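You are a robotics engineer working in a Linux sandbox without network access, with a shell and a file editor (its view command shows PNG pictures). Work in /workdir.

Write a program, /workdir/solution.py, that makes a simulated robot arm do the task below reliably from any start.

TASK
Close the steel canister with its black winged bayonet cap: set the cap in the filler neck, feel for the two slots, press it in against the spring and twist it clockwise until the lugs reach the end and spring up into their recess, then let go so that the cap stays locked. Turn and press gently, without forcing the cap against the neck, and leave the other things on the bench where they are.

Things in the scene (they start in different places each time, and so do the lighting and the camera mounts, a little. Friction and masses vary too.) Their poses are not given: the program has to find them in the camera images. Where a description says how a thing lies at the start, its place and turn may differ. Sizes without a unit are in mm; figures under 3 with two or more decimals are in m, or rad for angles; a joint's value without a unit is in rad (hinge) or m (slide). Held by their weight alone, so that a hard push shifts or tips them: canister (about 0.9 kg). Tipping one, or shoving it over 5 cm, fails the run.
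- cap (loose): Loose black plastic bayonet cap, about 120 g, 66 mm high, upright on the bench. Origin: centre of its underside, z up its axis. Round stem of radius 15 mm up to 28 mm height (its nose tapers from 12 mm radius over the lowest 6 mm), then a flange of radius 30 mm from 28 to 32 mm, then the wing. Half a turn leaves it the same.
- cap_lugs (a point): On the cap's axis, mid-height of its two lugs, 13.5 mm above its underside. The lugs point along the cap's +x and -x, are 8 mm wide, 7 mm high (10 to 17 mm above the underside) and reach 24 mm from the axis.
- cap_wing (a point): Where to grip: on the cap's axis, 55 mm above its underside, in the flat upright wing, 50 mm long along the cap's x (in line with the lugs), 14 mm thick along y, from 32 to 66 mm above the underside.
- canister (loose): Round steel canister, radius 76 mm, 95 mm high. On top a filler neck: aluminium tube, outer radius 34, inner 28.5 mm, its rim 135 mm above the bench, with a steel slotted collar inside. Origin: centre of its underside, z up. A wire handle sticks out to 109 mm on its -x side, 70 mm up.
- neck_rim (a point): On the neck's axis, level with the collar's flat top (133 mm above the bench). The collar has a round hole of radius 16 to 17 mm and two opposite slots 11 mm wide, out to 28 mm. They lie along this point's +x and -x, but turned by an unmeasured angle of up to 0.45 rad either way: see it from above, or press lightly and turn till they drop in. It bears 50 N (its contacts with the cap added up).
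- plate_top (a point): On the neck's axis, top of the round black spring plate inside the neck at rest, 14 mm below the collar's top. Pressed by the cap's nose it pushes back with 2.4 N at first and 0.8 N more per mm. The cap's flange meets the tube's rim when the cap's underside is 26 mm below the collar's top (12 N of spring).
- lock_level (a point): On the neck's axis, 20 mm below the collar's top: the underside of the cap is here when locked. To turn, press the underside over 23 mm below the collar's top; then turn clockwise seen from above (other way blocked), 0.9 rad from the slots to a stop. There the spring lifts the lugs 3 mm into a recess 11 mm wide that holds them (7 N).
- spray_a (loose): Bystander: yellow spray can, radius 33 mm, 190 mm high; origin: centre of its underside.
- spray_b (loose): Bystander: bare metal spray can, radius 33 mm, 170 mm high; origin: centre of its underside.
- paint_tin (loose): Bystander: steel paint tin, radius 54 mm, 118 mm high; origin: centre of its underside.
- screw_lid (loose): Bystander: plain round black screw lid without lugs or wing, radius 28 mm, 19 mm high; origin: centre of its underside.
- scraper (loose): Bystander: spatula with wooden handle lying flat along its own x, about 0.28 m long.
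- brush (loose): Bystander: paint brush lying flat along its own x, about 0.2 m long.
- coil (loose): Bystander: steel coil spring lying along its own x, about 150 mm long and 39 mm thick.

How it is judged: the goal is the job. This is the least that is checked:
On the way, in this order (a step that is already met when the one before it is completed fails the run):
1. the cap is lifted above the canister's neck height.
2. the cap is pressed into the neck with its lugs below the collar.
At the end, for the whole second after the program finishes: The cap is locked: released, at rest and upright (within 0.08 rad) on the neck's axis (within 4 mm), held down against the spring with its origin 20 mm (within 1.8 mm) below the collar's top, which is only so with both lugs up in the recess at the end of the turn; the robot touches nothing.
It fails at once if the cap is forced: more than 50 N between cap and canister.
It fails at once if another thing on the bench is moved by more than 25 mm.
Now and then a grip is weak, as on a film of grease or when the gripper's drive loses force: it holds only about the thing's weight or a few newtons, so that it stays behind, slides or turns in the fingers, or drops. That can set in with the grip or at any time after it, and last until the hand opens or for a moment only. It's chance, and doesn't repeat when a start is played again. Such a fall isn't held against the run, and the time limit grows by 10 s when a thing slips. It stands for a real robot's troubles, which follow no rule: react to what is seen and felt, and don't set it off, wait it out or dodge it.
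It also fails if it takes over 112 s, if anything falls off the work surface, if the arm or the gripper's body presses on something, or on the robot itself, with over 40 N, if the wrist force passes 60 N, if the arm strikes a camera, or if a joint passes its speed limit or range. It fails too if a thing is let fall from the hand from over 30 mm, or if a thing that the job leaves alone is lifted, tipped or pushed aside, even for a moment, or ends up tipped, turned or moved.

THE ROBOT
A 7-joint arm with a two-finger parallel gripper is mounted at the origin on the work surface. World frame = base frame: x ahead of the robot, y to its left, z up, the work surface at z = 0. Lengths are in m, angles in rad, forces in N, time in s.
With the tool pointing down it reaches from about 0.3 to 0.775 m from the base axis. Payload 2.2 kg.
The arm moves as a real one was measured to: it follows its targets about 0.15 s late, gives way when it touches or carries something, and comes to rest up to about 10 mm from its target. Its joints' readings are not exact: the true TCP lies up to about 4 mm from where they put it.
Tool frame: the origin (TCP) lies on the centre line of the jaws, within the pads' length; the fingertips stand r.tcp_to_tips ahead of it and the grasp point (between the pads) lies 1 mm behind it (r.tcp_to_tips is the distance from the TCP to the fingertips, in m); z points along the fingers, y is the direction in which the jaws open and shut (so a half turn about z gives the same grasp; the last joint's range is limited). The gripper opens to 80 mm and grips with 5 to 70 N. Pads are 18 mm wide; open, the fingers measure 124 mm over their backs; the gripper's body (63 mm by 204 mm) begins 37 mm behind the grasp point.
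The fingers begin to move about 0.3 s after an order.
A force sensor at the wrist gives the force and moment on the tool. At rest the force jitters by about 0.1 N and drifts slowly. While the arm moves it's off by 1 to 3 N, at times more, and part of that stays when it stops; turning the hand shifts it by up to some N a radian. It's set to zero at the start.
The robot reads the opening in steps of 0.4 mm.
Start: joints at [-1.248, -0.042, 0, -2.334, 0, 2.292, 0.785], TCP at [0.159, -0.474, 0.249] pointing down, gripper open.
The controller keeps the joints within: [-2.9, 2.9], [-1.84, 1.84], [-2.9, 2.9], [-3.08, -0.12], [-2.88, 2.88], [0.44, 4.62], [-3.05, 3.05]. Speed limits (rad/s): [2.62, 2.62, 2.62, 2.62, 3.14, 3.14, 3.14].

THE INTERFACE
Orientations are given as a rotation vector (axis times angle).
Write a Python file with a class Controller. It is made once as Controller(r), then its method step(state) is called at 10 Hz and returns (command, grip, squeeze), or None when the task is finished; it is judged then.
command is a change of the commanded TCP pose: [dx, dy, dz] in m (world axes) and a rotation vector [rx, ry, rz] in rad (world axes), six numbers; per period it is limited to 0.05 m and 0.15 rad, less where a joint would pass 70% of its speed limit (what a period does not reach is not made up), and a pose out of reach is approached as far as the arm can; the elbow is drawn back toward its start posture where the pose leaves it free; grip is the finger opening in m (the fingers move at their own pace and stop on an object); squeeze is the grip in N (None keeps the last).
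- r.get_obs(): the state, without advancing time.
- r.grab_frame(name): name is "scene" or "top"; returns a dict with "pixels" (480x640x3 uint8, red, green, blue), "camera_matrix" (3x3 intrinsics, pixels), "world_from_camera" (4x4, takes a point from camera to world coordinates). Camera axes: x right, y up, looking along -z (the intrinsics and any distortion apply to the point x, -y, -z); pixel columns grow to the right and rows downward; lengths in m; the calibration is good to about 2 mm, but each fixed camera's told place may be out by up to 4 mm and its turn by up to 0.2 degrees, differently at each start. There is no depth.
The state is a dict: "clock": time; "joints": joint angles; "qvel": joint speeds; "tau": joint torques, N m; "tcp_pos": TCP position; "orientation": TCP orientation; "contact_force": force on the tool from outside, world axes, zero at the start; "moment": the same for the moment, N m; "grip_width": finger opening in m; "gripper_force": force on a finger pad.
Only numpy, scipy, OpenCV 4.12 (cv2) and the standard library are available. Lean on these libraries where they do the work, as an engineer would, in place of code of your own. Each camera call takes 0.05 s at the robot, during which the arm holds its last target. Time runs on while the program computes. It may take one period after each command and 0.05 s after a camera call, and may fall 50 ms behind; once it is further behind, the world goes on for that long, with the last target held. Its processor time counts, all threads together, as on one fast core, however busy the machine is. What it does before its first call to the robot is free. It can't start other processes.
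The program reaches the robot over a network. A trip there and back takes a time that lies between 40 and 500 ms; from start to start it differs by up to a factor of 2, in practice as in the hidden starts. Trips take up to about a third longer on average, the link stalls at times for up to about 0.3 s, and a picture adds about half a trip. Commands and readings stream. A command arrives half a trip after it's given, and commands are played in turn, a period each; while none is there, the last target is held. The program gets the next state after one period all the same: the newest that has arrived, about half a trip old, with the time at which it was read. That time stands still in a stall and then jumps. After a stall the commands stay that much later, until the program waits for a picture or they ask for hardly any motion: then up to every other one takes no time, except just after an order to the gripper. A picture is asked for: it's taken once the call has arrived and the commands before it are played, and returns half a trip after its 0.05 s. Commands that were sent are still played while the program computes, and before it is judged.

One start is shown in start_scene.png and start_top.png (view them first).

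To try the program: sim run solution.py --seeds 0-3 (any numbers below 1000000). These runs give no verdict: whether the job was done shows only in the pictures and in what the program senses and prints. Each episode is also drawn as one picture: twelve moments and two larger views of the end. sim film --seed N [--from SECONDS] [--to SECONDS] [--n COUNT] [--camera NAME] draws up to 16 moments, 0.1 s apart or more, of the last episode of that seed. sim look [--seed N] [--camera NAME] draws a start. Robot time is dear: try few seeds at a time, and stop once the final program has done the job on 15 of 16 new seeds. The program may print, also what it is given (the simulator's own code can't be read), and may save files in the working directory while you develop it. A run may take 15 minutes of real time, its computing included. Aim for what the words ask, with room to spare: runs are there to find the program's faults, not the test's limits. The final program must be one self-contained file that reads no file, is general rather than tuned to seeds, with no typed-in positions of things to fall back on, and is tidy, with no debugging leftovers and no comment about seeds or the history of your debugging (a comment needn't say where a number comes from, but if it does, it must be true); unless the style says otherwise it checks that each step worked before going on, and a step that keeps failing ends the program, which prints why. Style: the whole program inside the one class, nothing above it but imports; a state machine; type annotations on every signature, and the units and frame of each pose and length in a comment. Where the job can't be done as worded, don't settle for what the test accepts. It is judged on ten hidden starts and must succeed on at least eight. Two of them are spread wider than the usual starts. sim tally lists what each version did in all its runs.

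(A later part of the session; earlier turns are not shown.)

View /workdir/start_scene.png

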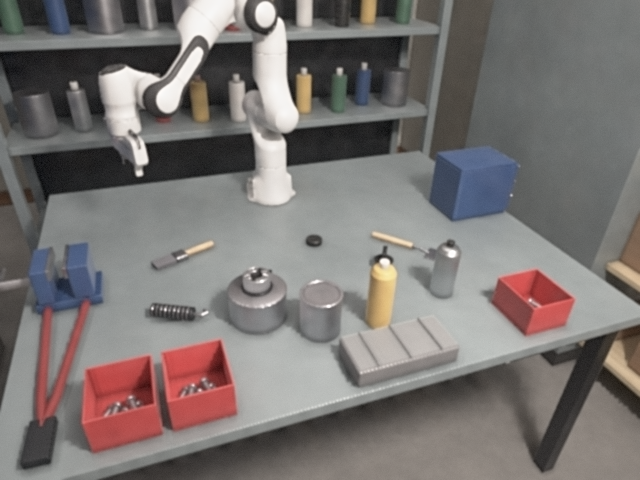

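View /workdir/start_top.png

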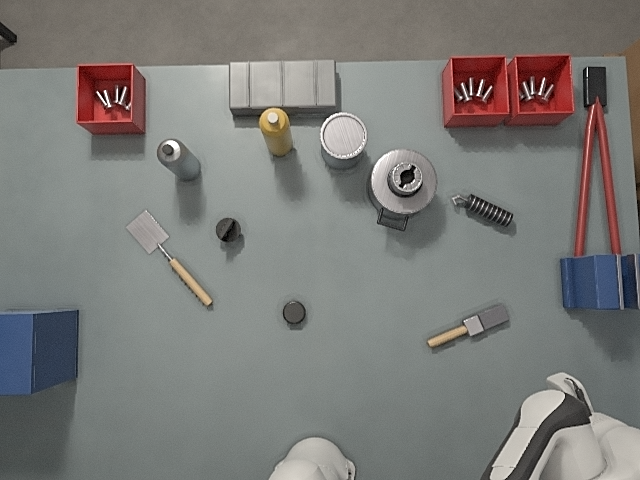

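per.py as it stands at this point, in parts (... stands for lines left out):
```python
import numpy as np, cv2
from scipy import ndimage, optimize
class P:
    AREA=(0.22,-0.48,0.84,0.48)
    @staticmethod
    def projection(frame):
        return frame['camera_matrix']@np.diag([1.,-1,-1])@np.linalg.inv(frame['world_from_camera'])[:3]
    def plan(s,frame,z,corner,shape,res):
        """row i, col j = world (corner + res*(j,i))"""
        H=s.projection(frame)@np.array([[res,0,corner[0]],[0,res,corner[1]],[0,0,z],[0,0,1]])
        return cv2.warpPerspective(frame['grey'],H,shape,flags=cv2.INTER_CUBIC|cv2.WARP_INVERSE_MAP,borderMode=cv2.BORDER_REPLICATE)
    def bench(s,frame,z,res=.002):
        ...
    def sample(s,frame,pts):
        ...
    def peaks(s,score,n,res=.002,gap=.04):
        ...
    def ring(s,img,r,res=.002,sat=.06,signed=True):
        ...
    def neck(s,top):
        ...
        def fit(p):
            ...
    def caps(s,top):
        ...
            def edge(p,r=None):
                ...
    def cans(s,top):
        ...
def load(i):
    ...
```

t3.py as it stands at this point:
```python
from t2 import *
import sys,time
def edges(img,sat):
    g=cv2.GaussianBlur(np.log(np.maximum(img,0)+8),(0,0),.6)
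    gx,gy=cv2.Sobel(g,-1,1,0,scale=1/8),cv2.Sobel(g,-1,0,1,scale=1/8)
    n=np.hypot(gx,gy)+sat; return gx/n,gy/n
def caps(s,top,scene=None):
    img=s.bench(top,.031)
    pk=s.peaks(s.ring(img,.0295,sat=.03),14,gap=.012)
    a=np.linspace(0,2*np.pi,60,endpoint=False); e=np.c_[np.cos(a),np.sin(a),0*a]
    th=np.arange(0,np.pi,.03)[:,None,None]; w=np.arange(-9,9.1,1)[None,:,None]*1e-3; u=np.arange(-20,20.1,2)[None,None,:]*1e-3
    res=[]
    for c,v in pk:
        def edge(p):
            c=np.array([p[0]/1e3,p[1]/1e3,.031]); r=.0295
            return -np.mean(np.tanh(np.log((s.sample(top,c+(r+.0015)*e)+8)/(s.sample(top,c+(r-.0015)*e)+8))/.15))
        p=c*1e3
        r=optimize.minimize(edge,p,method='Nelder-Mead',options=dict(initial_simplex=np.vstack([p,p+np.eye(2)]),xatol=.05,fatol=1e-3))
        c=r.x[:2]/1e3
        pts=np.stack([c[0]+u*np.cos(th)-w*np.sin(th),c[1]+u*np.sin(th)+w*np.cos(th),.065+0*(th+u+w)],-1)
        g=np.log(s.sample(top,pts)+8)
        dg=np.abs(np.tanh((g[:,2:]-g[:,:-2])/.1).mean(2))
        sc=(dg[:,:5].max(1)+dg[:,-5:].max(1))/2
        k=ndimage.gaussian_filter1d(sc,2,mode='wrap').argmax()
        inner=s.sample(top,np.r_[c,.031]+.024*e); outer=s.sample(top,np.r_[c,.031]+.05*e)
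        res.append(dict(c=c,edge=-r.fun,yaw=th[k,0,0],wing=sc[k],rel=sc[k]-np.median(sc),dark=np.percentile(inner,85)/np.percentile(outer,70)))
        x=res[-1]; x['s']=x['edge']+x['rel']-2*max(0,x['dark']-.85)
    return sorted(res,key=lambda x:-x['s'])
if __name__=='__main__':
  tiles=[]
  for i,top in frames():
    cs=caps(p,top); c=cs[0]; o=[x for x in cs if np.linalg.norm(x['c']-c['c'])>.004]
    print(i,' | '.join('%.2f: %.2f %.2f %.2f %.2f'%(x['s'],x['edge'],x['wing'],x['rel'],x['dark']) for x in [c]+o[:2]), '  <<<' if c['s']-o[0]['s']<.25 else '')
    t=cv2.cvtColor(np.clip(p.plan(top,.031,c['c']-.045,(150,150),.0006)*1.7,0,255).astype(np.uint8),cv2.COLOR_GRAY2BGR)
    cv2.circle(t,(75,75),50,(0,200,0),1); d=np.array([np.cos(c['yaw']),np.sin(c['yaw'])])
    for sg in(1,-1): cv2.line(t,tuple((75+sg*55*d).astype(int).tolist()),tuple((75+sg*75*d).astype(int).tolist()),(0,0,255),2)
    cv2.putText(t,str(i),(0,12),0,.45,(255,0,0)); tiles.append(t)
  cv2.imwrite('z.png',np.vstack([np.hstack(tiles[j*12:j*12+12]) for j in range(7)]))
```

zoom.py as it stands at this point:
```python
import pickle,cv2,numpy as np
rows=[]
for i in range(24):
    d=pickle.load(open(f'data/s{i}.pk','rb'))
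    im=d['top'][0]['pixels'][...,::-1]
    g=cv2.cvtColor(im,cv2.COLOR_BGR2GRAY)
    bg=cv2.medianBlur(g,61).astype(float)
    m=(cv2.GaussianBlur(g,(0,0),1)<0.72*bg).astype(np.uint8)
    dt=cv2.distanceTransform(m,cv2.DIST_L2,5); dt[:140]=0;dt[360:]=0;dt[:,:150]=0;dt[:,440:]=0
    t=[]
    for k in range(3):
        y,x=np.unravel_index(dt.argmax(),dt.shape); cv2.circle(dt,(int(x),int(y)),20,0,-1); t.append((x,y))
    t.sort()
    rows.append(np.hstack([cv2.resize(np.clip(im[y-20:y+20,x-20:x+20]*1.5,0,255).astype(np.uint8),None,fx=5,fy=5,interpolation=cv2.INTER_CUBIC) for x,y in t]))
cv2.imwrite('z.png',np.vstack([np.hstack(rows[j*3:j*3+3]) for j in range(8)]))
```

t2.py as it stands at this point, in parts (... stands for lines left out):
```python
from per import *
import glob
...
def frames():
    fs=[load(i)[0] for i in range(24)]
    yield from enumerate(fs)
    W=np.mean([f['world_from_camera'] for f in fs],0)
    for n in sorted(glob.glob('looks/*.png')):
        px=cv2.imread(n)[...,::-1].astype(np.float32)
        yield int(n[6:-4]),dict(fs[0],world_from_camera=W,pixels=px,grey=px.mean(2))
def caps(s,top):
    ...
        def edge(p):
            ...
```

```bash
cd /workdir; cat > solution.py <<'E'
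from collections import Counter, deque
from typing import Any, Callable, Generator, Iterator, Optional

import cv2
import numpy as np
from scipy import ndimage, optimize
from scipy.spatial.transform import Rotation


class Controller:
    """Closes the canister with its bayonet cap.

    A state machine: each state is a generator that yields once per control period and returns
    the name of the next state. The usual path is

        look > approach > grasp > lift > carry > insert > press > turn > seat > release > confirm

    with find_hole, find_slots, regrip and park as detours when a step's check fails.

    Units are m, rad, N and s, and everything is in the world frame unless a comment says
    otherwise. A "pose" is [x, y, z (m), tilt about x, tilt about y, yaw (rad)] of the TCP: with
    all angles zero the fingers point down and a gripped wing lies along world x.
    """

    Steps = Generator[None, None, Any]
    Frame = dict[str, np.ndarray]

    PERIOD = 0.1              # s
    MAX_VISITS = 5            # entries into one state before the program gives up

    # Cap: m, heights above its underside.
    FLANGE_RADIUS = 0.030
    FLANGE_TOP = 0.032
    WING_TOP = 0.066
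    WING_THICKNESS = 0.014
    GRIP_HEIGHT = 0.045       # of the TCP; deep, so that a slipping cap soon meets the fingertips

    # Canister: m, heights above the bench.
    BODY_RADIUS = 0.076
    BODY_TOP = 0.095
    NECK_RADIUS = 0.034
    HOLE_RADIUS = 0.0165
    COLLAR_TOP = 0.133

    # Depths of the cap's underside below the collar's top: m.
    IN_HOLE = 0.0065
    IN_SLOTS = 0.014
    UNDER_COLLAR = 0.0225
    LOCKED = 0.020
    LOCK_RISE = 0.0045        # m off the rim: the cap rises 6 mm in the recess, 3 mm elsewhere
    LOCK_TURN = 0.9           # rad, clockwise from the slots to the stop

    # Forces (N) and torque (N m).
    SQUEEZE = 50.0
    FEEL_FORCE = 5.5
    PRESS_FORCE = 14.0
    MAX_FORCE = 30.0
    MAX_TORQUE = 0.45

    # Robot.
    OPENING = 0.056           # m between the pads before a grasp
    TRAVEL_HEIGHT = 0.25      # m, TCP above the bench: clears everything on it
    HAND_HALF_SIZE = (0.0315, 0.102)  # m, tool x and y
    WRIST_RADIUS = 0.045      # m
    SENSOR_ARM = 0.21         # m, from the cap's stem up to the point that moments refer to

    # The part of the bench that is searched, and the pixel size of its plan views: m.
    AREA_MIN = np.array([0.22, -0.48])
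    AREA_MAX = np.array([0.84, 0.48])
    PIXEL = 0.002

    def __init__(self, r: Any) -> None:
        self.robot = r
        self.obs: dict[str, Any] = r.get_obs()
        self.ref = np.zeros(6)                # pose that is wanted
        self.ref = self.read_pose()
        self.pose = self.ref.copy()           # pose that is measured
        self.sent = self.ref.copy()           # pose that was last commanded
        self.home = self.ref.copy()           # start pose: out of the top camera's way
        self.trim = np.zeros(6)               # pose offset that makes up for the arm's error
        self.lean = 0.0                       # +1 while going down, -1 while going up
        self.fresh = True                     # whether the last reading was a new one
        self.opening = self.OPENING           # m
        self.wrenches: deque[np.ndarray] = deque(maxlen=5)   # N and N m
        self.zero = np.zeros(6)               # wrench out of contact: N and N m

        self.neck: Optional[np.ndarray] = None   # x, y of the neck's axis: m
        self.slot_yaw = 0.0                   # tool yaw that puts the lugs over the slots: rad
        self.obstacles: list[tuple[np.ndarray, float, float]] = []  # x, y; radius; height: m
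        self.grasp_pose = np.zeros(6)
        self.cap_base = 0.0                   # height of what the loose cap stands on: m
        self.cap_shift = 0.0                  # cap's axis from the TCP, along tool x: m
        self.hold = self.GRIP_HEIGHT          # TCP above the cap's underside: m
        self.seat_z = 0.0                     # TCP height with the flange on the rim: m

        self.visits: Counter[str] = Counter()
        self.state = "look"
        self.machine = self.run()

    def step(self, state: dict[str, Any]) -> Optional[tuple[np.ndarray, float, float]]:
        self.fresh = state["clock"] > self.obs["clock"]
        self.obs = state
        self.pose = self.read_pose()
        self.wrenches.append(np.r_[state["contact_force"], state["moment"]])
        if next(self.machine, "finished") == "finished":
            return None
        target = self.ref + self.trim + self.lean * self.friction_play()
        turn = self.attitude(target) * self.attitude(self.sent).inv()
        command = np.r_[target[:3] - self.sent[:3], turn.as_rotvec()]
        self.sent = target
        return command, self.opening, self.SQUEEZE

    def run(self) -> Iterator[None]:
        """Goes from state to state until the job is done or a step keeps failing."""
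        try:
            while self.state != "done":
                self.visits[self.state] += 1
                if self.visits[self.state] > self.MAX_VISITS:
                    raise RuntimeError("this step keeps failing")
                self.state = yield from getattr(self, "state_" + self.state)()
            print("Done: the cap is locked.")
        except RuntimeError as reason:
            print(f"Stopped in '{self.state}': {reason}.")

    def detour(self, reason: str, state: str) -> str:
        print(f"{self.obs['clock']:.1f} s, {self.state}: {reason}; going to '{state}'.")
        return state

    # ------------------------------------------------------------------ states

    def state_look(self) -> Steps:
        """Finds the neck, the cap and the tall things, and plans the grasp."""
        top, scene = self.picture("top", 3), self.picture("scene", 1)
        yield
        neck = self.find_neck(top)
        if neck is not None:
            self.neck, slots = neck
            self.slot_yaw = self.nearest_yaw(slots, self.azimuth(self.neck) + 0.9)
        if self.neck is None:
            return self.detour("the neck is not seen", "look")
        self.obstacles = self.find_obstacles(top)
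        self.cap_base = 0.0 if neck is not None else self.COLLAR_TOP - self.IN_SLOTS
        cap = self.find_cap(top, scene, self.cap_base)
        if cap is None:
            return self.detour("no upright cap is seen", "look")
        self.plan_grasp(*cap)
        return "approach"

    def state_approach(self) -> Steps:
        """Brings the open fingers down around the wing."""
        self.opening = self.OPENING
        above = self.grasp_pose.copy()
        above[2] = self.TRAVEL_HEIGHT
        yield from self.travel(above)
        self.lean = 1.0
        yield from self.settle(0.003, 1.5)
        self.tare()
        free = yield from self.move_z(self.grasp_pose[2] + 0.03, 0.08, 7.0)
        if not free:
            return self.detour("the hand touched something", "park")
        yield from self.settle(0.0015, 1.5)
        self.tare()
        free = yield from self.move_z(self.grasp_pose[2], 0.025, 3.0)
        if free:
            yield from self.settle(0.001, 1.5)
        elif self.pose[2] > self.grasp_pose[2] + 0.016:
            return self.detour("the fingers came down on the wing", "park")
        self.hold = self.pose[2] - self.cap_base if free else self.FLANGE_TOP + self.robot.tcp_to_tips
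        return "grasp"

    def state_grasp(self) -> Steps:
        yield from self.close_fingers()
        if not self.holding():
            return self.detour("the wing is not between the fingers", "park")
        if self.grip_is_weak():
            yield from self.open_fingers(0.026)
            return self.detour("the grip is weak", "grasp")
        return "lift"

    def state_lift(self) -> Steps:
        """Raises the cap a little, checks the grip, then lifts it above the neck."""
        self.tare()
        start = self.ref[2]
        free = yield from self.move_z(start + 0.015, 0.04, 6.0)
        if not free:
            raise RuntimeError("the cap is caught on something")
        yield from self.wait(0.4)
        if self.holding() and self.grip_is_weak():
            yield from self.move_z(start, 0.03, 4.0)
            yield from self.settle(0.002, 1.0)
            yield from self.open_fingers(0.026)
            return self.detour("the grip has weakened", "grasp")
        if self.holding():
            yield from self.move_z(self.carry_height() + self.hold, 0.13)
            yield from self.wait(0.3)
        return "carry" if self.holding() else self.detour("the cap slipped out", "park")

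    def state_carry(self) -> Steps:
        """Takes the cap to just above the neck, its lugs in line with the slots."""
        centre = self.neck - self.cap_shift * self.direction(self.slot_yaw)
        yield from self.travel(np.r_[centre, self.ref[2], 0.0, 0.0, self.slot_yaw])
        yield from self.move_z(self.COLLAR_TOP + 0.008 + self.hold, 0.03)
        yield from self.settle(0.001, 2.5)
        if not self.holding():
            return self.detour("the cap slipped out", "park")
        self.tare()
        return "insert"

    def state_insert(self) -> Steps:
        """Lowers the cap gently; how deep it gets tells what it has met."""
        yield from self.press_down(self.FEEL_FORCE, self.IN_SLOTS)
        if not self.holding():
            return self.detour("the cap slipped out", "park")
        if self.depth() < self.IN_HOLE:
            return self.detour("the nose is on the collar", "find_hole")
        if self.depth() < self.IN_SLOTS:
            return self.detour("the lugs are on the collar", "find_slots")
        return "press"

    def state_find_hole(self) -> Steps:
        """Slides the nose over the collar in a spiral until it drops."""
        centre, start_z = self.ref[:2].copy(), self.pose[2]
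        angle = 0.0
        while angle < 5 * np.pi:
            radius = min(0.004 + 0.0007 * angle, 0.012)   # m
            angle += 0.0011 / radius
            lead = 0.004 * self.direction(angle + np.pi / 2)   # m, against the joints' friction
            self.ref[:2] = centre + min(angle, 1.0) * (radius * self.direction(angle) + lead)
            self.push(self.FEEL_FORCE)
            yield
            if self.pose[2] < start_z - 0.0025:
                self.ref[:2] = self.pose[:2]
                return "insert"
        yield from self.move_z(self.COLLAR_TOP + 0.02 + self.hold, 0.03)
        return self.detour("the hole was not found", "carry")

    def state_find_slots(self) -> Steps:
        """Turns the cap to and fro, ever wider, until the lugs drop."""
        start_z = self.pose[2]
        for swing in (0.1, -0.1, 0.25, -0.25, 0.0):   # rad
            while abs(self.slot_yaw + swing - self.ref[5]) > 1e-6:
                self.ref[5] += np.clip(self.slot_yaw + swing - self.ref[5], -0.015, 0.015)
                self.push(self.FEEL_FORCE + 1.0)
                self.comply()
                yield
                if self.pose[2] < start_z - 0.002:
                    self.ref[5] = self.slot_yaw = self.pose[5]
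                    return "insert"
        return self.detour("the slots were not found", "find_hole")

    def state_press(self) -> Steps:
        """Presses against the spring until the flange lies on the rim."""
        if self.grip_is_weak():
            return self.detour("the grip is weak", "regrip")
        yield from self.press_down(self.PRESS_FORCE, np.inf)
        if self.depth() < self.UNDER_COLLAR:
            yield from self.ease_off(self.FEEL_FORCE + 2.0)
            return self.detour("the lugs are not under the collar", "find_slots")
        self.seat_z = self.pose[2]
        return "turn"

    def state_turn(self) -> Steps:
        """Turns clockwise, slowly towards the end, until the torque rises at the stop."""
        last_yaw = min(self.slot_yaw - self.LOCK_TURN, self.pose[5]) - 0.35
        start_yaw = self.pose[5]
        friction: list[float] = []   # N m
        while self.pose[5] > last_yaw:
            near_stop = self.slot_yaw - self.ref[5] > self.LOCK_TURN - 0.1
            self.ref[5] -= (0.1 if near_stop else 0.3) * self.PERIOD
            self.seat_z = min(self.seat_z, self.pose[2])
            self.push(self.PRESS_FORCE + 3000.0 * (self.pose[2] - self.seat_z))
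            self.comply()
            yield
            torque, turned = self.load()[5], self.slot_yaw - self.pose[5]
            if self.grip_is_weak():
                self.ref[5] = self.pose[5]
                return self.detour("the wing turns in the fingers", "regrip")
            if torque > self.MAX_TORQUE:
                break
            if turned > self.LOCK_TURN - 0.12 and len(friction) > 4 and torque > np.median(friction) + 0.08:
                break
            if start_yaw - self.pose[5] > 0.05:
                friction.append(torque)
        return "seat"

    def state_seat(self) -> Steps:
        """Takes the twist off and lets the spring lift the cap; the rise shows if it has locked."""
        self.ref[5] = self.pose[5]
        yield from self.wait(0.6)
        self.ref[5] = self.pose[5] + 0.03
        yield from self.ease_off(2.5)
        rise = self.pose[2] - self.seat_z
        if not self.LOCK_RISE < rise < 2 * self.LOCK_RISE:
            return self.detour(f"the cap rose {rise * 1000:.1f} mm, so it is not in the recess", "regrip")
        return "release"

    def state_regrip(self) -> Steps:
        """Takes a new grip on the cap while it rests in the neck."""
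        yield from self.ease_off(2.5)
        yield from self.open_fingers(0.026)
        yield from self.close_fingers()
        if not self.holding():
            return self.detour("the wing is not between the fingers", "park")
        return "press"

    def state_release(self) -> Steps:
        self.slot_yaw = self.pose[5] + self.LOCK_TURN
        yield from self.withdraw()
        return "confirm"

    def state_confirm(self) -> Steps:
        """Checks from above that the cap has stayed in the neck, turned as it was left."""
        top, scene = self.picture("top", 2), self.picture("scene", 1)
        yield
        cap = self.find_cap(top, scene, self.COLLAR_TOP - self.LOCKED)
        if cap is None:
            return self.detour("the cap is not seen in the neck", "look")
        locked_yaw = self.slot_yaw - self.LOCK_TURN
        if abs(self.nearest_yaw(cap[1], locked_yaw) - locked_yaw) > 0.3:
            raise RuntimeError("the cap has turned since it was let go")
        return "done"

    def state_park(self) -> Steps:
        yield from self.withdraw()
        return "look"

    # ------------------------------------------------------------------ planning

    def plan_grasp(self, centre: np.ndarray, wing_yaw: float) -> None:
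        """Chooses the grasp nearest to the wing's middle that keeps the hand off its neighbours."""
        azimuth = self.azimuth(centre)
        yaw = self.nearest_yaw(wing_yaw, np.clip(self.slot_yaw, azimuth - 0.3, azimuth + 1.8))
        tall = self.obstacles + [(self.neck, self.BODY_RADIUS, self.BODY_TOP)]
        tall = [thing for thing in tall if thing[2] > self.cap_base + self.WING_TOP]

        def place(change: np.ndarray) -> np.ndarray:
            """TCP x, y for a change of [m along the wing, m across it, rad]."""
            return centre + change[0] * self.direction(yaw) + change[1] * self.direction(yaw + np.pi / 2)

        def clearance(change: np.ndarray) -> float:
            axes = self.direction(yaw + change[2] + np.array([0.0, np.pi / 2]))
            gaps = [0.025]   # m, as much as is wanted
            for position, radius, height in tall:
                offset = position - place(change)
                gaps.append(np.linalg.norm(np.maximum(np.abs(axes @ offset) - self.HAND_HALF_SIZE, 0)) - radius)
                if height > self.COLLAR_TOP:
                    gaps.append(np.linalg.norm(offset) - self.WRIST_RADIUS - radius)
            return min(gaps)

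        limits = np.array([0.006, 0.009, 0.3])
        change = optimize.brute(lambda c: 0.003 * np.sum((c / limits) ** 2) - clearance(c),
                                list(zip(-limits, limits)), Ns=7, finish=None)
        if clearance(change) < 0.003:
            raise RuntimeError("there is no room for the hand at the cap")
        self.cap_shift = -change[0]
        self.grasp_pose = np.r_[place(change), self.cap_base + self.GRIP_HEIGHT, 0.0, 0.0, yaw + change[2]]

    def carry_height(self) -> float:
        """Height of the cap's underside (m) that clears the neck and all on the way to it."""
        path = np.linspace(self.ref[:2], self.neck, 30)
        heights = [height for position, radius, height in self.obstacles
                   if np.linalg.norm(path - position, axis=1).min() < radius + 0.065]
        return max(heights + [self.COLLAR_TOP]) + 0.027

    # ------------------------------------------------------------------ motion

    def travel(self, goal: np.ndarray) -> Steps:
        """Moves in a straight line to a pose, at 0.3 m/s and 0.9 rad/s on average."""
        start = self.ref.copy()
        seconds = max(np.linalg.norm(goal[:3] - start[:3]) / 0.3, abs(goal[5] - start[5]) / 0.9, 1.0)
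        for share in self.ramp(seconds):
            self.ref = start + share * (goal - start)
            self.lean *= 0.7
            self.trim *= 0.9
            yield
        yield from self.wait(0.4)

    def move_z(self, z: float, speed: float, max_force: float = np.inf) -> Steps:
        """Moves straight up or down to a TCP height (m); returns False if a force stopped it."""
        start = self.ref[2]
        self.lean = np.sign(start - z)
        for share in self.ramp(max(abs(z - start) / speed, 0.5)):
            self.ref[2] = start + share * (z - start)
            self.servo([0, 1, 3, 4, 5])
            yield
            if self.lean * self.load()[2] > max_force:
                self.ref[2] = self.pose[2]
                return False
        for _ in range(3):
            self.servo([0, 1, 3, 4, 5])
            yield
        return True

    def settle(self, tolerance: float, seconds: float) -> Steps:
        """Works off the arm's error until it is within the tolerance (m) or the time is up."""
        for count in range(round(seconds / self.PERIOD)):
            error = np.abs(self.ref - self.pose) * [1.0, 1.0, 0.5, 0.1, 0.1, 0.1]
            if count >= 4 and error.max() < tolerance:
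                return
            self.servo([0, 1, 2, 3, 4, 5])
            yield

    def withdraw(self) -> Steps:
        """Lets go, rises clear and returns to the start pose."""
        yield from self.open_fingers(self.OPENING)
        self.ref, self.trim = self.pose.copy(), self.trim + self.ref - self.pose
        self.ref[3:5] = 0.0
        yield from self.move_z(self.TRAVEL_HEIGHT, 0.1)
        yield from self.travel(self.home)

    def press_down(self, force: float, enough: float) -> Steps:
        """Presses with up to a force (N) until the cap stands still or is deep enough (m)."""
        self.lean = 1.0
        heights: deque[float] = deque(maxlen=6)   # m
        for _ in range(round(12.0 / self.PERIOD)):
            if self.depth() < 0.002 and self.load()[2] < 1.0:
                self.servo([0, 1, 3, 4, 5])
            else:
                self.comply()
            self.push(force + 1.0)
            yield
            if self.fresh:
                heights.append(self.pose[2])
            still = len(heights) == heights.maxlen and np.ptp(heights) < 0.0003
            if self.depth() > enough or not self.holding() or (still and self.load()[2] > force - 0.5):
                return

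    def ease_off(self, force: float) -> Steps:
        """Backs off until the cap presses with less than a force (N)."""
        for _ in range(round(8.0 / self.PERIOD)):
            if self.load()[2] < force:
                break
            self.push(force - 2.5)
            self.comply()
            yield
        yield from self.wait(0.4)

    def servo(self, axes: list[int]) -> None:
        """One period of integral control on some of the pose's axes."""
        if self.fresh:
            self.trim[axes] += 0.12 * (self.ref - self.pose)[axes]
            self.trim[axes] = np.clip(self.trim, *np.outer([-1, 1], [0.025] * 3 + [0.08] * 3))[axes]

    def push(self, force: float) -> None:
        """One period of control towards a downward force (N)."""
        if np.linalg.norm(self.load()[:3]) > self.MAX_FORCE:
            self.ref[2] += 0.001
        elif self.fresh:
            self.ref[2] -= np.clip(0.0016 * (force - self.load()[2]), -0.012, 0.012) * self.PERIOD

    def comply(self) -> None:
        """One period of giving way sideways. Moments are used: they drift less than the forces."""
        moment = self.load()[3:]
        sideways = np.array([-moment[1], moment[0]]) / self.SENSOR_ARM   # N
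        if self.fresh:
            self.ref[:2] += np.clip(0.001 * sideways, -0.005, 0.005) * self.PERIOD

    def open_fingers(self, opening: float) -> Steps:
        self.opening = opening
        for _ in range(round(3.0 / self.PERIOD)):
            yield
            if self.obs["grip_width"] > opening - 0.003:
                return
        raise RuntimeError("the fingers do not open")

    def close_fingers(self) -> Steps:
        self.opening = 0.0
        for _ in range(round(2.5 / self.PERIOD)):
            yield
            if self.obs["grip_width"] < self.WING_THICKNESS + 0.002:
                break
        yield from self.wait(0.5)

    def wait(self, seconds: float) -> Steps:
        for _ in range(round(seconds / self.PERIOD)):
            yield

    def ramp(self, seconds: float) -> np.ndarray:
        """A smooth rise from 0 to 1, one value per period."""
        time = np.linspace(0.0, 1.0, int(np.ceil(seconds / self.PERIOD)) + 1)[1:]
        return time ** 2 * (3.0 - 2.0 * time)

    def friction_play(self) -> np.ndarray:
        """Pose by which joint friction leaves the arm short of its target on the way down."""
        outward = self.direction(self.azimuth(self.ref))
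        return np.r_[0.0045 * outward, -0.003, 0.019 * outward[1], -0.019 * outward[0], 0.0]

    # ------------------------------------------------------------------ sensing

    def read_pose(self) -> np.ndarray:
        upright = Rotation.from_rotvec(self.obs["orientation"]) * Rotation.from_euler("x", np.pi)
        yaw, tilt_y, tilt_x = upright.as_euler("zyx")
        yaw = self.ref[5] + (yaw - self.ref[5] + np.pi) % (2 * np.pi) - np.pi
        return np.r_[self.obs["tcp_pos"], tilt_x, tilt_y, yaw]

    def tare(self) -> None:
        self.zero = np.mean(self.wrenches, axis=0)

    def load(self) -> np.ndarray:
        """Force (N) and moment (N m) on the tool since the last tare."""
        return np.mean(list(self.wrenches)[-2:], axis=0) - self.zero

    def depth(self) -> float:
        """The held cap's underside below the collar's top (m)."""
        return self.COLLAR_TOP - (self.pose[2] - self.hold)

    def holding(self) -> bool:
        return -0.004 < self.obs["grip_width"] - self.WING_THICKNESS < 0.008

    def grip_is_weak(self) -> bool:
        pried_open = self.obs["grip_width"] > self.WING_THICKNESS + 0.0025
        return pried_open or self.obs["gripper_force"] < 0.6 * self.SQUEEZE

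    # ------------------------------------------------------------------ vision

    def find_neck(self, top: Frame) -> Optional[tuple[np.ndarray, float]]:
        """The open neck's x, y (m) and the direction of its slots (rad)."""
        score = (self.ring_map(top, self.COLLAR_TOP, self.HOLE_RADIUS)
                 - self.ring_map(top, self.COLLAR_TOP, self.NECK_RADIUS)
                 + self.ring_map(top, self.BODY_TOP, self.BODY_RADIUS, signed=False))
        centre = self.peaks(score, 1)[0]
        patch = np.mgrid[-31:32, -31:32].reshape(2, -1).T * 0.001   # m from the neck's axis
        patch = patch[np.linalg.norm(patch, axis=1) < 0.031]

        def mismatch(guess: np.ndarray) -> float:
            """Minus the correlation with a dark keyhole at [x, y, angle]."""
            along, across = np.abs(self.direction(guess[2] + np.array([0.0, np.pi / 2])) @ patch.T)
            outside = np.minimum(np.hypot(along, across) - self.HOLE_RADIUS,
                                 np.maximum(along - 0.028, across - 0.0055))
            seen = self.sample(top, guess[:2] + patch, self.COLLAR_TOP)
            return -np.corrcoef(np.tanh(outside / 0.0015), seen)[0, 1]

        guess = min((np.r_[centre, angle] for angle in np.arange(0.0, np.pi, 0.15)), key=mismatch)
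        best, cost = self.refine(mismatch, guess, [0.001, 0.001, 0.05])
        return (best[:2], best[2]) if cost < -0.8 else None

    def find_cap(self, top: Frame, scene: Frame, base: float) -> Optional[tuple[np.ndarray, float]]:
        """The x, y (m) and wing direction (rad) of a cap that stands upright at a height (m)."""
        rings = self.ring_map(top, base + self.FLANGE_TOP, self.FLANGE_RADIUS)
        if base > 0.0:
            rings -= 2.0 * (self.distance_map(self.neck) > 0.02)
        fits = [self.fit_cap(top, scene, centre, base) for centre in self.peaks(rings, 14 if base == 0.0 else 1)]
        score, centre, yaw = max(fits, key=lambda fit: fit[0])
        return (centre, yaw) if score > 1.0 else None

    def fit_cap(self, top: Frame, scene: Frame, guess: np.ndarray, base: float) -> tuple[float, np.ndarray, float]:
        """Fits flange and wing near an x, y (m); returns a score, x, y and the wing's direction."""
        circle = self.direction(np.linspace(0.0, 2 * np.pi, 60, endpoint=False))
        flange_z, wing_z = base + self.FLANGE_TOP - 0.001, base + self.WING_TOP - 0.001

        def ring(centre: np.ndarray, radius: float) -> np.ndarray:
            return self.sample(top, centre + radius * circle, flange_z)

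        def rim_cost(centre: np.ndarray) -> float:
            contrast = ring(centre, self.FLANGE_RADIUS + 0.001) - ring(centre, self.FLANGE_RADIUS - 0.002)
            return -np.mean(np.tanh(contrast / 0.15))

        centre, cost = self.refine(rim_cost, guess, [0.001, 0.001])

        # The wing's top is a strip with two straight edges. Axes: yaw, across, along.
        yaws = np.arange(0.0, np.pi, 0.03)
        across = np.linspace(-0.012, 0.012, 25)[:, None, None] * self.direction(yaws + np.pi / 2)[:, None, None]
        along = np.linspace(-0.018, 0.018, 19)[:, None] * self.direction(yaws)[:, None, None]
        strips = self.sample(top, centre + across + along, wing_z)
        slope = strips[:, 2:] - strips[:, :-2]
        energy = np.mean(np.clip(slope, -0.25, 0.25).mean(axis=2) ** 2, axis=1)
        best = ndimage.gaussian_filter1d(energy, 2, mode="wrap").argmax()
        straight = np.abs(np.tanh(slope / 0.1).mean(axis=2))
        edges = (straight[:, 3:8].max(axis=1) + straight[:, -8:-3].max(axis=1)) / 2

        # Black plastic is dark and even; from the side the wing is dark as well, unless hidden.
        inside, around = ring(centre, 0.022), ring(centre, 0.05)
        too_bright = max(0.0, np.percentile(inside, 85) - np.percentile(around, 70) + 0.15)
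        too_rough = max(0.0, np.median(np.abs(inside - np.roll(inside, 1))) - 0.1)
        wing = self.sample(scene, centre + along[best, 0], wing_z - 0.012)
        backdrop = np.median(self.sample(scene, centre + 0.08 * circle, wing_z))
        from_side = np.mean(wing < backdrop - 0.35)

        score = -cost + edges[best] - np.median(edges) + 0.4 * from_side - 2.0 * too_bright - 4.0 * too_rough
        return score, centre, yaws[best]

    def find_obstacles(self, top: Frame) -> list[tuple[np.ndarray, float, float]]:
        """The spray cans and the paint tin as (x, y; radius; height), all in m."""
        red, green, blue = top["pixels"].transpose(2, 0, 1)
        yellow = dict(top, shade=np.log(np.maximum((red + green) / 2 - blue, 0.0) + 28.0))
        yellow_can = self.ring_map(yellow, 0.19, 0.013) - self.ring_map(yellow, 0.15, 0.033)
        metal_can = (self.ring_map(top, 0.17, 0.013) + self.ring_map(top, 0.135, 0.033, signed=False)
                     + 0.5 * self.ring_map(top, 0.0, 0.033, signed=False))
        tin = self.ring_map(top, 0.118, 0.054, signed=False) + self.ring_map(top, 0.118, 0.046, signed=False)
        on_canister = 3.0 * (self.distance_map(self.neck) < self.BODY_RADIUS + 0.02)
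        return [(self.peaks(score - on_canister, 1)[0], radius, height) for score, radius, height in
                ((yellow_can, 0.033, 0.19), (metal_can, 0.033, 0.17), (tin, 0.054, 0.118))]

    def picture(self, camera: str, count: int) -> Frame:
        """The mean of some frames, its log brightness and the matrix from world points to pixels."""
        frames = [self.robot.grab_frame(camera) for _ in range(count)]
        pixels = np.mean([frame["pixels"] for frame in frames], axis=0, dtype=np.float32)
        camera_from_world = np.linalg.inv(frames[0]["world_from_camera"])[:3]
        projection = frames[0]["camera_matrix"] @ np.diag([1.0, -1.0, -1.0]) @ camera_from_world
        return {"pixels": pixels, "shade": np.log(pixels.mean(axis=2) + 8.0), "projection": projection}

    def sample(self, frame: Frame, xy: np.ndarray, z: float) -> np.ndarray:
        """Log brightness at the world points x, y (last axis) and z, in m."""
        matrix = frame["projection"]
        u, v, w = np.moveaxis(xy @ matrix[:, :2].T + matrix[:, 2] * z + matrix[:, 3], -1, 0)
        return ndimage.map_coordinates(frame["shade"], [v / w, u / w], order=1, mode="nearest")

    def ring_map(self, frame: Frame, z: float, radius: float, signed: bool = True) -> np.ndarray:
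        """Plan view of how well a level circle (m) fits the edges; if signed, dark inside is positive."""
        plane = np.array([[self.PIXEL, 0, self.AREA_MIN[0]], [0, self.PIXEL, self.AREA_MIN[1]], [0, 0, z], [0, 0, 1]])
        plan = cv2.warpPerspective(frame["shade"], frame["projection"] @ plane, self.plan_size(),
                                   flags=cv2.INTER_CUBIC | cv2.WARP_INVERSE_MAP, borderMode=cv2.BORDER_REPLICATE)
        plan = cv2.GaussianBlur(plan, (0, 0), 0.8)
        edge = cv2.Sobel(plan, -1, 1, 0, scale=0.125) + 1j * cv2.Sobel(plan, -1, 0, 1, scale=0.125)
        order = 1 if signed else 2
        edge = (edge / (np.abs(edge) + 0.04)) ** order
        half = int(radius / self.PIXEL) + 3
        y, x = np.mgrid[-half:half + 1, -half:half + 1]
        weight = np.exp(-(np.hypot(x, y) - radius / self.PIXEL) ** 2)
        kernel = weight / weight.sum() * np.exp(1j * order * np.arctan2(y, x))
        return cv2.filter2D(edge.real, -1, kernel.real) + cv2.filter2D(edge.imag, -1, kernel.imag)

    def distance_map(self, point: np.ndarray) -> np.ndarray:
        """Plan view of the distance (m) from an x, y (m)."""
        x, y = np.meshgrid(*(np.arange(size) * self.PIXEL for size in self.plan_size()))
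        return np.hypot(x + self.AREA_MIN[0] - point[0], y + self.AREA_MIN[1] - point[1])

    def plan_size(self) -> list[int]:
        return np.round((self.AREA_MAX - self.AREA_MIN) / self.PIXEL).astype(int).tolist()

    def peaks(self, score: np.ndarray, count: int) -> np.ndarray:
        """The x, y (m) of a plan view's highest local maxima."""
        rows, columns = np.nonzero(score == ndimage.maximum_filter(score, 7))
        best = np.argsort(-score[rows, columns])[:count]
        return self.AREA_MIN + self.PIXEL * np.c_[columns[best], rows[best]]

    # ------------------------------------------------------------------ geometry

    @staticmethod
    def refine(cost: Callable[[np.ndarray], float], guess: np.ndarray, steps: list[float]) -> tuple[np.ndarray, float]:
        """The local minimum of a cost near a guess, and its value."""
        options = {"initial_simplex": np.vstack([guess, guess + np.diag(steps)]), "xatol": 2e-4, "fatol": 1e-3}
        result = optimize.minimize(cost, guess, method="Nelder-Mead", options=options)
        return result.x, result.fun

    @staticmethod
    def attitude(pose: np.ndarray) -> Rotation:
        return Rotation.from_euler("zyx", pose[[5, 4, 3]])

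    @staticmethod
    def direction(angle: float | np.ndarray) -> np.ndarray:
        return np.stack([np.cos(angle), np.sin(angle)], axis=-1)

    @staticmethod
    def azimuth(point: np.ndarray) -> float:
        return np.arctan2(point[1], point[0])

    @staticmethod
    def nearest_yaw(yaw: float, to: float) -> float:
        """The yaw (rad) nearest to another among those that differ by half turns."""
        return to + (yaw - to + np.pi / 2) % np.pi - np.pi / 2
E
cat > t4.py <<'E'
import pickle,glob,cv2,numpy as np,time
from solution import Controller as C
np.set_printoptions(precision=3,suppress=True)
class Rb:
    tcp_to_tips=.008
    def __init__(s,d): s.d=d; s.k=0
    def get_obs(s): return s.d['st']
    def grab_frame(s,n): s.k+=1; return s.d[n][s.k%len(s.d[n])]
def sets():
    ds=[pickle.load(open(f'data/s{i}.pk','rb')) for i in range(24)]
    yield from enumerate(ds)
    W=np.mean([d['top'][0]['world_from_camera'] for d in ds],0)
    for n in sorted(glob.glob('looks/*.png')):
        yield int(n[6:-4]),dict(st=ds[0]['st'],top=[dict(ds[0]['top'][0],world_from_camera=W,pixels=cv2.imread(n)[...,::-1])],scene=[dict(ds[0]['scene'][0],pixels=np.full((480,640,3),100,np.uint8))])
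if __name__=='__main__':
  tiles=[]
  for i,d in sets():
    c=C(Rb(d)); top,sc=c.picture('top',2),c.picture('scene',1); t=time.time()
    n=c.find_neck(top); c.neck=n[0]; c.obstacles=c.find_obstacles(top)
    fits=sorted([c.fit_cap(top,sc,x,0) for x in c.peaks(c.ring_map(top,.032,.03),14)],key=lambda f:-f[0]); f=fits[0]
    o=[x for x in fits if np.linalg.norm(x[1]-f[1])>.004][0]
    c.plan_grasp(f[1],f[2])
    def clr(q,r):
        a=c.direction(f[2]+np.array([0,np.pi/2])); return 1e3*(np.linalg.norm(np.maximum(abs(a@(q-f[1]))-c.HAND_HALF_SIZE,0))-r)
    print(i,'%.2f %.2f'%(f[0],o[0]),f[1],'clr %.0f'%min([clr(q,r) for q,r,h in c.obstacles]+[clr(c.neck,.076)]),(c.grasp_pose[:2]-f[1])*1e3,'%.2f'%(c.nearest_yaw(c.grasp_pose[5],f[2])-f[2]),*[q[0] for q in c.obstacles],'%.3f'%np.linalg.norm(c.obstacles[0][0]-c.neck),'%.2fs'%(time.time()-t))
    g=np.stack(np.meshgrid(*[np.arange(-75,75)*.0006]*2),-1)
    t=cv2.cvtColor(np.clip(np.exp(c.sample(top,f[1]+g,.031))*1.6,0,255).astype(np.uint8),cv2.COLOR_GRAY2BGR)
    cv2.circle(t,(75,75),50,(0,200,0),1); dd=c.direction(f[2])
    for sg in(1,-1): cv2.line(t,tuple((75+sg*55*dd).astype(int).tolist()),tuple((75+sg*75*dd).astype(int).tolist()),(0,0,255),2)
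    cv2.putText(t,str(i),(0,12),0,.45,(255,0,0)); tiles.append(t)
  cv2.imwrite('z.png',np.vstack([np.hstack(tiles[j*12:j*12+12]) for j in range(7)]))
E
python3 t4.py
```

View /workdir/z.png

```text
0 1.76 1.07 [0.645 0.208] clr 49 [0. 0.] 0.00 [0.76  0.068] [0.674 0.344] [ 0.726 -0.118] 0.270 1.17s
1 1.67 1.04 [0.583 0.268] clr 45 [0. 0.] 0.00 [0.774 0.094] [0.7   0.254] [ 0.77  -0.168] 0.393 0.81s
2 1.95 1.21 [0.624 0.108] clr 15 [-3.603 -0.134] -0.20 [0.774 0.068] [0.704 0.318] [ 0.732 -0.11 ] 0.390 0.83s
3 1.99 0.92 [0.53  0.174] clr 98 [0. 0.] 0.00 [0.744 0.1  ] [0.692 0.302] [ 0.738 -0.156] 0.281 1.42s
4 1.89 1.00 [0.394 0.171] clr 237 [0. 0.] 0.00 [0.768 0.032] [0.724 0.344] [ 0.788 -0.158] 0.336 0.79s
5 1.95 1.05 [0.61  0.222] clr 77 [0. 0.] 0.00 [0.776 0.07 ] [0.736 0.29 ] [ 0.782 -0.152] 0.382 0.89s
6 1.94 0.83 [0.536 0.219] clr 138 [0. 0.] 0.00 [0.774 0.06 ] [0.728 0.346] [ 0.73  -0.088] 0.326 1.12s
7 1.70 1.09 [0.628 0.037] clr 48 [0. 0.] -0.00 [0.768 0.048] [0.716 0.28 ] [ 0.776 -0.158] 0.346 0.75s
8 1.92 0.86 [0.475 0.078] clr 19 [0.082 1.998] 0.10 [0.76 0.05] [0.694 0.298] [ 0.758 -0.126] 0.266 1.19s
9 1.79 1.11 [0.664 0.166] clr 19 [-3.195 -5.078] 0.00 [0.728 0.006] [0.75  0.294] [ 0.79  -0.166] 0.253 0.73s
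10 2.02 1.18 [0.423 0.129] clr 200 [0. 0.] -0.00 [0.774 0.056] [0.728 0.308] [ 0.788 -0.132] 0.386 0.80s
11 2.15 1.11 [0.422 0.125] clr 166 [0. 0.] 0.00 [ 0.75  -0.002] [0.704 0.3  ] [ 0.786 -0.14 ] 0.244 1.24s
12 1.63 1.11 [0.486 0.216] clr 129 [0. 0.] -0.00 [0.732 0.026] [0.658 0.304] [ 0.782 -0.142] 0.354 0.71s
13 1.73 1.24 [0.607 0.214] clr 68 [0. 0.] 0.00 [0.79  0.034] [0.706 0.308] [ 0.796 -0.132] 0.249 0.84s
14 1.62 1.17 [0.649 0.291] clr 21 [-8.213 -2.131] -0.00 [0.734 0.034] [0.738 0.274] [ 0.766 -0.122] 0.255 1.02s
15 1.85 1.12 [0.419 0.186] clr 175 [0. 0.] 0.00 [0.744 0.042] [0.714 0.234] [ 0.778 -0.164] 0.339 0.73s
16 1.93 0.91 [0.534 0.154] clr 108 [0. 0.] 0.00 [0.774 0.032] [0.724 0.312] [ 0.802 -0.162] 0.184 1.10s
17 1.82 1.10 [0.525 0.115] clr 115 [0. 0.] -0.00 [0.762 0.036] [0.734 0.32 ] [ 0.79  -0.142] 0.289 1.07s
18 2.08 1.28 [0.514 0.298] clr 51 [0. 0.] 0.00 [0.738 0.024] [0.698 0.344] [ 0.72  -0.152] 0.194 0.82s
19 2.02 1.04 [0.637 0.236] clr 31 [-2.844 -2.813] -0.00 [0.734 0.096] [0.724 0.284] [ 0.748 -0.154] 0.242 0.75s
20 1.92 1.08 [0.613 0.151] clr 108 [0. 0.] 0.00 [0.792 0.016] [0.686 0.358] [ 0.712 -0.132] 0.327 0.88s
21 2.01 0.93 [0.441 0.064] clr 47 [0. 0.] -0.00 [0.774 0.016] [0.674 0.264] [ 0.746 -0.18 ] 0.255 1.07s
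22 1.93 1.01 [0.575 0.142] clr 68 [0. 0.] 0.00 [0.778 0.066] [0.668 0.254] [ 0.78  -0.148] 0.280 0.86s
23 1.99 1.41 [0.615 0.224] clr 76 [0. 0.] -0.00 [0.746 0.028] [0.734 0.302] [ 0.726 -0.092] 0.363 1.57s
200 1.56 1.02 [0.618 0.266] clr 61 [0. 0.] -0.00 [0.72  0.086] [0.742 0.324] [0.628 0.018] 0.258 0.72s
201 1.56 1.02 [0.457 0.155] clr 88 [0. 0.] -0.00 [0.738 0.056] [0.656 0.32 ] [ 0.764 -0.166] 0.249 1.13s
202 1.65 0.84 [0.52  0.256] clr 135 [0. 0.] -0.00 [0.764 0.06 ] [0.716 0.292] [ 0.716 -0.076] 0.404 0.73s
203 1.72 1.13 [0.571 0.23 ] clr 15 [0. 0.] -0.10 [0.784 0.06 ] [0.674 0.312] [ 0.72  -0.078] 0.399 0.90s
204 1.41 1.01 [0.466 0.117] clr 39 [0. 0.] -0.00 [0.756 0.026] [0.692 0.294] [ 0.714 -0.086] 0.229 1.03s
205 1.39 1.08 [0.526 0.215] clr 108 [0. 0.] 0.00 [0.778 0.088] [0.724 0.358] [ 0.79  -0.164] 0.426 0.75s
206 1.58 1.02 [0.356 0.221] clr 210 [0. 0.] 0.00 [0.722 0.042] [0.686 0.336] [ 0.778 -0.156] 0.283 0.92s
207 1.27 1.18 [0.446 0.329] clr 111 [0. 0.] 0.00 [0.76  0.028] [0.694 0.298] [ 0.786 -0.158] 0.159 0.79s
208 1.58 1.08 [0.635 0.176] clr 101 [0. 0.] -0.00 [0.804 0.02 ] [0.772 0.368] [ 0.794 -0.166] 0.353 0.76s
209 1.55 1.12 [0.583 0.16 ] clr 81 [0. 0.] -0.00 [0.77  0.048] [0.712 0.306] [ 0.782 -0.15 ] 0.329 0.96s
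210 1.26 0.99 [0.489 0.116] clr 96 [0. 0.] 0.00 [0.752 0.09 ] [0.734 0.3  ] [ 0.724 -0.12 ] 0.367 0.82s
211 1.70 0.87 [0.645 0.223] clr 4 [-8.545 -2.824] 0.10 [0.802 0.034] [0.772 0.282] [ 0.774 -0.16 ] 0.299 0.91s
212 1.46 1.08 [0.468 0.255] clr 115 [0. 0.] 0.00 [0.776 0.06 ] [0.698 0.286] [ 0.788 -0.164] 0.397 0.66s
213 1.49 1.09 [0.601 0.267] clr 14 [-0.496 -1.937] -0.10 [0.772 0.078] [0.726 0.316] [ 0.752 -0.094] 0.311 1.13s
214 1.56 0.89 [0.681 0.122] clr 43 [0. 0.] 0.00 [0.754 0.01 ] [0.716 0.308] [ 0.78  -0.168] 0.398 0.71s
215 1.58 1.09 [0.466 0.257] clr 106 [0. 0.] 0.00 [0.752 0.018] [0.702 0.318] [ 0.682 -0.096] 0.316 0.85s
216 1.68 0.93 [0.573 0.129] clr 119 [0. 0.] -0.00 [0.744 0.044] [0.768 0.302] [ 0.744 -0.132] 0.345 0.85s
217 1.71 0.86 [0.637 0.146] clr 44 [0. 0.] 0.00 [0.754 0.106] [0.736 0.296] [ 0.768 -0.166] 0.245 0.66s
218 1.41 1.04 [0.563 0.259] clr 28 [0. 0.] 0.00 [0.762 0.066] [0.718 0.31 ] [ 0.784 -0.15 ] 0.162 0.64s
219 1.58 0.77 [0.666 0.181] clr -9 [-6.424 -1.931] 0.30 [0.718 0.004] [0.734 0.25 ] [ 0.74  -0.162] 0.286 0.56s
220 1.42 1.10 [0.621 0.192] clr 52 [0. 0.] 0.00 [0.786 0.062] [0.708 0.282] [ 0.722 -0.104] 0.359 0.56s
221 1.50 1.01 [0.577 0.053] clr 51 [0. 0.] -0.00 [0.766 0.07 ] [0.702 0.322] [ 0.722 -0.1  ] 0.360 0.64s
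222 1.37 1.08 [0.468 0.301] clr 142 [0. 0.] 0.00 [ 0.768 -0.006] [0.67  0.258] [ 0.718 -0.112] 0.354 0.51s
223 1.36 1.33 [0.415 0.268] clr 169 [0. 0.] -0.00 [0.74  0.016] [0.674 0.262] [ 0.744 -0.266] 0.143 0.59s
224 1.56 1.09 [0.588 0.209] clr 18 [0. 0.] -0.10 [0.748 0.02 ] [0.684 0.326] [ 0.782 -0.132] 0.442 0.51s
225 1.27 1.09 [0.673 0.148] clr 22 [-0.155 -2.996] -0.10 [0.756 0.054] [0.692 0.304] [ 0.81  -0.162] 0.253 0.56s
226 1.32 0.83 [0.516 0.279] clr 51 [0. 0.] 0.00 [0.76 0.01] [0.694 0.334] [ 0.766 -0.14 ] 0.281 0.57s
227 1.46 1.16 [0.418 0.154] clr 260 [0. 0.] 0.00 [0.8   0.046] [0.748 0.32 ] [ 0.764 -0.106] 0.338 0.46s
228 1.63 1.09 [0.494 0.054] clr 135 [0. 0.] 0.00 [0.764 0.022] [0.71  0.232] [ 0.768 -0.108] 0.394 0.48s
229 1.50 0.91 [0.575 0.203] clr -4 [-1.878  0.689] 0.30 [0.682 0.152] [0.668 0.284] [ 0.762 -0.194] 0.165 0.53s
230 1.45 0.95 [0.603 0.211] clr 66 [0. 0.] -0.00 [0.728 0.06 ] [0.69 0.34] [ 0.71  -0.164] 0.271 0.46s
231 1.47 1.13 [0.6   0.169] clr 51 [0. 0.] 0.00 [0.772 0.062] [0.716 0.32 ] [ 0.744 -0.17 ] 0.357 0.74s
232 1.62 0.84 [0.477 0.116] clr 33 [0. 0.] 0.00 [ 0.726 -0.008] [0.702 0.296] [ 0.776 -0.166] 0.211 0.65s
233 1.67 0.90 [0.572 0.081] clr 89 [0. 0.] 0.00 [0.746 0.106] [0.748 0.318] [ 0.792 -0.154] 0.431 0.69s
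234 1.43 1.00 [0.587 0.265] clr 44 [0. 0.] 0.00 [0.75 0.09] [0.72  0.312] [ 0.748 -0.114] 0.396 0.73s
235 1.48 1.08 [0.443 0.312] clr 104 [0. 0.] 0.00 [0.742 0.046] [0.684 0.334] [ 0.758 -0.16 ] 0.450 0.56s
236 1.32 1.03 [0.483 0.155] clr 128 [0. 0.] -0.00 [0.772 0.062] [0.68  0.328] [ 0.818 -0.136] 0.386 0.51s
237 1.39 0.93 [0.44  0.014] clr 135 [0. 0.] 0.00 [0.774 0.076] [0.686 0.306] [ 0.82  -0.172] 0.285 0.79s
238 1.37 0.93 [0.555 0.311] clr 85 [0. 0.] -0.00 [0.784 0.058] [0.734 0.31 ] [ 0.79 -0.17] 0.399 0.84s
239 1.49 1.12 [0.549 0.121] clr 128 [0. 0.] -0.00 [0.784 0.05 ] [0.752 0.292] [ 0.796 -0.176] 0.472 0.82s
240 1.53 0.84 [0.402 0.239] clr 200 [0. 0.] -0.00 [0.742 0.048] [0.73  0.326] [ 0.772 -0.102] 0.255 0.76s
241 1.73 1.05 [0.506 0.083] clr 111 [0. 0.] 0.00 [0.794 0.06 ] [0.69  0.346] [ 0.802 -0.156] 0.375 1.46s
242 1.45 0.88 [0.454 0.244] clr 184 [0. 0.] 0.00 [0.758 0.006] [0.766 0.33 ] [ 0.782 -0.194] 0.366 0.86s
243 1.39 0.93 [0.637 0.232] clr 91 [0. 0.] 0.00 [0.786 0.06 ] [0.772 0.352] [ 0.78  -0.126] 0.160 0.76s
244 1.41 0.92 [0.525 0.074] clr 107 [0. 0.] 0.00 [0.758 0.076] [0.752 0.27 ] [ 0.802 -0.178] 0.346 1.13s
245 1.55 1.26 [0.622 0.184] clr 47 [0. 0.] 0.00 [0.73  0.032] [0.698 0.336] [ 0.72  -0.104] 0.319 0.78s
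246 1.50 1.11 [0.389 0.26 ] clr 202 [0. 0.] 0.00 [0.762 0.048] [0.708 0.332] [ 0.756 -0.176] 0.366 1.02s
247 1.50 0.95 [0.586 0.214] clr 57 [0. 0.] 0.00 [0.746 0.072] [0.746 0.328] [ 0.718 -0.114] 0.349 0.72s
248 1.62 0.97 [0.395 0.212] clr 171 [0. 0.] -0.00 [ 0.764 -0.004] [0.704 0.27 ] [ 0.78  -0.174] 0.170 0.79s
249 1.69 0.89 [0.474 0.09 ] clr 133 [0. 0.] -0.00 [0.734 0.012] [0.696 0.31 ] [ 0.726 -0.16 ] 0.318 1.19s
250 1.62 0.90 [0.648 0.077] clr 41 [0. 0.] 0.00 [0.8   0.008] [0.738 0.354] [ 0.762 -0.148] 0.254 0.78s
251 1.63 1.13 [0.465 0.007] clr 16 [-2.281  5.549] 0.20 [0.754 0.074] [0.738 0.302] [ 0.762 -0.146] 0.276 0.98s
252 1.32 0.83 [0.513 0.122] clr 35 [0. 0.] 0.00 [0.732 0.046] [0.76  0.356] [ 0.744 -0.148] 0.252 0.94s
253 1.47 1.13 [0.604 0.203] clr 48 [0. 0.] 0.00 [0.734 0.074] [0.746 0.324] [ 0.716 -0.164] 0.377 0.71s
Traceback (most recent call last):
  File "/workdir/t4.py", line 22, in <module>
    c.plan_grasp(f[1],f[2])
    ~~~~~~~~~~~~^^^^^^^^^^^
  File "/workdir/solution.py", line 354, in plan_grasp
    raise RuntimeError("there is no room for the hand at the cap")
RuntimeError: there is no room for the hand at the cap
```

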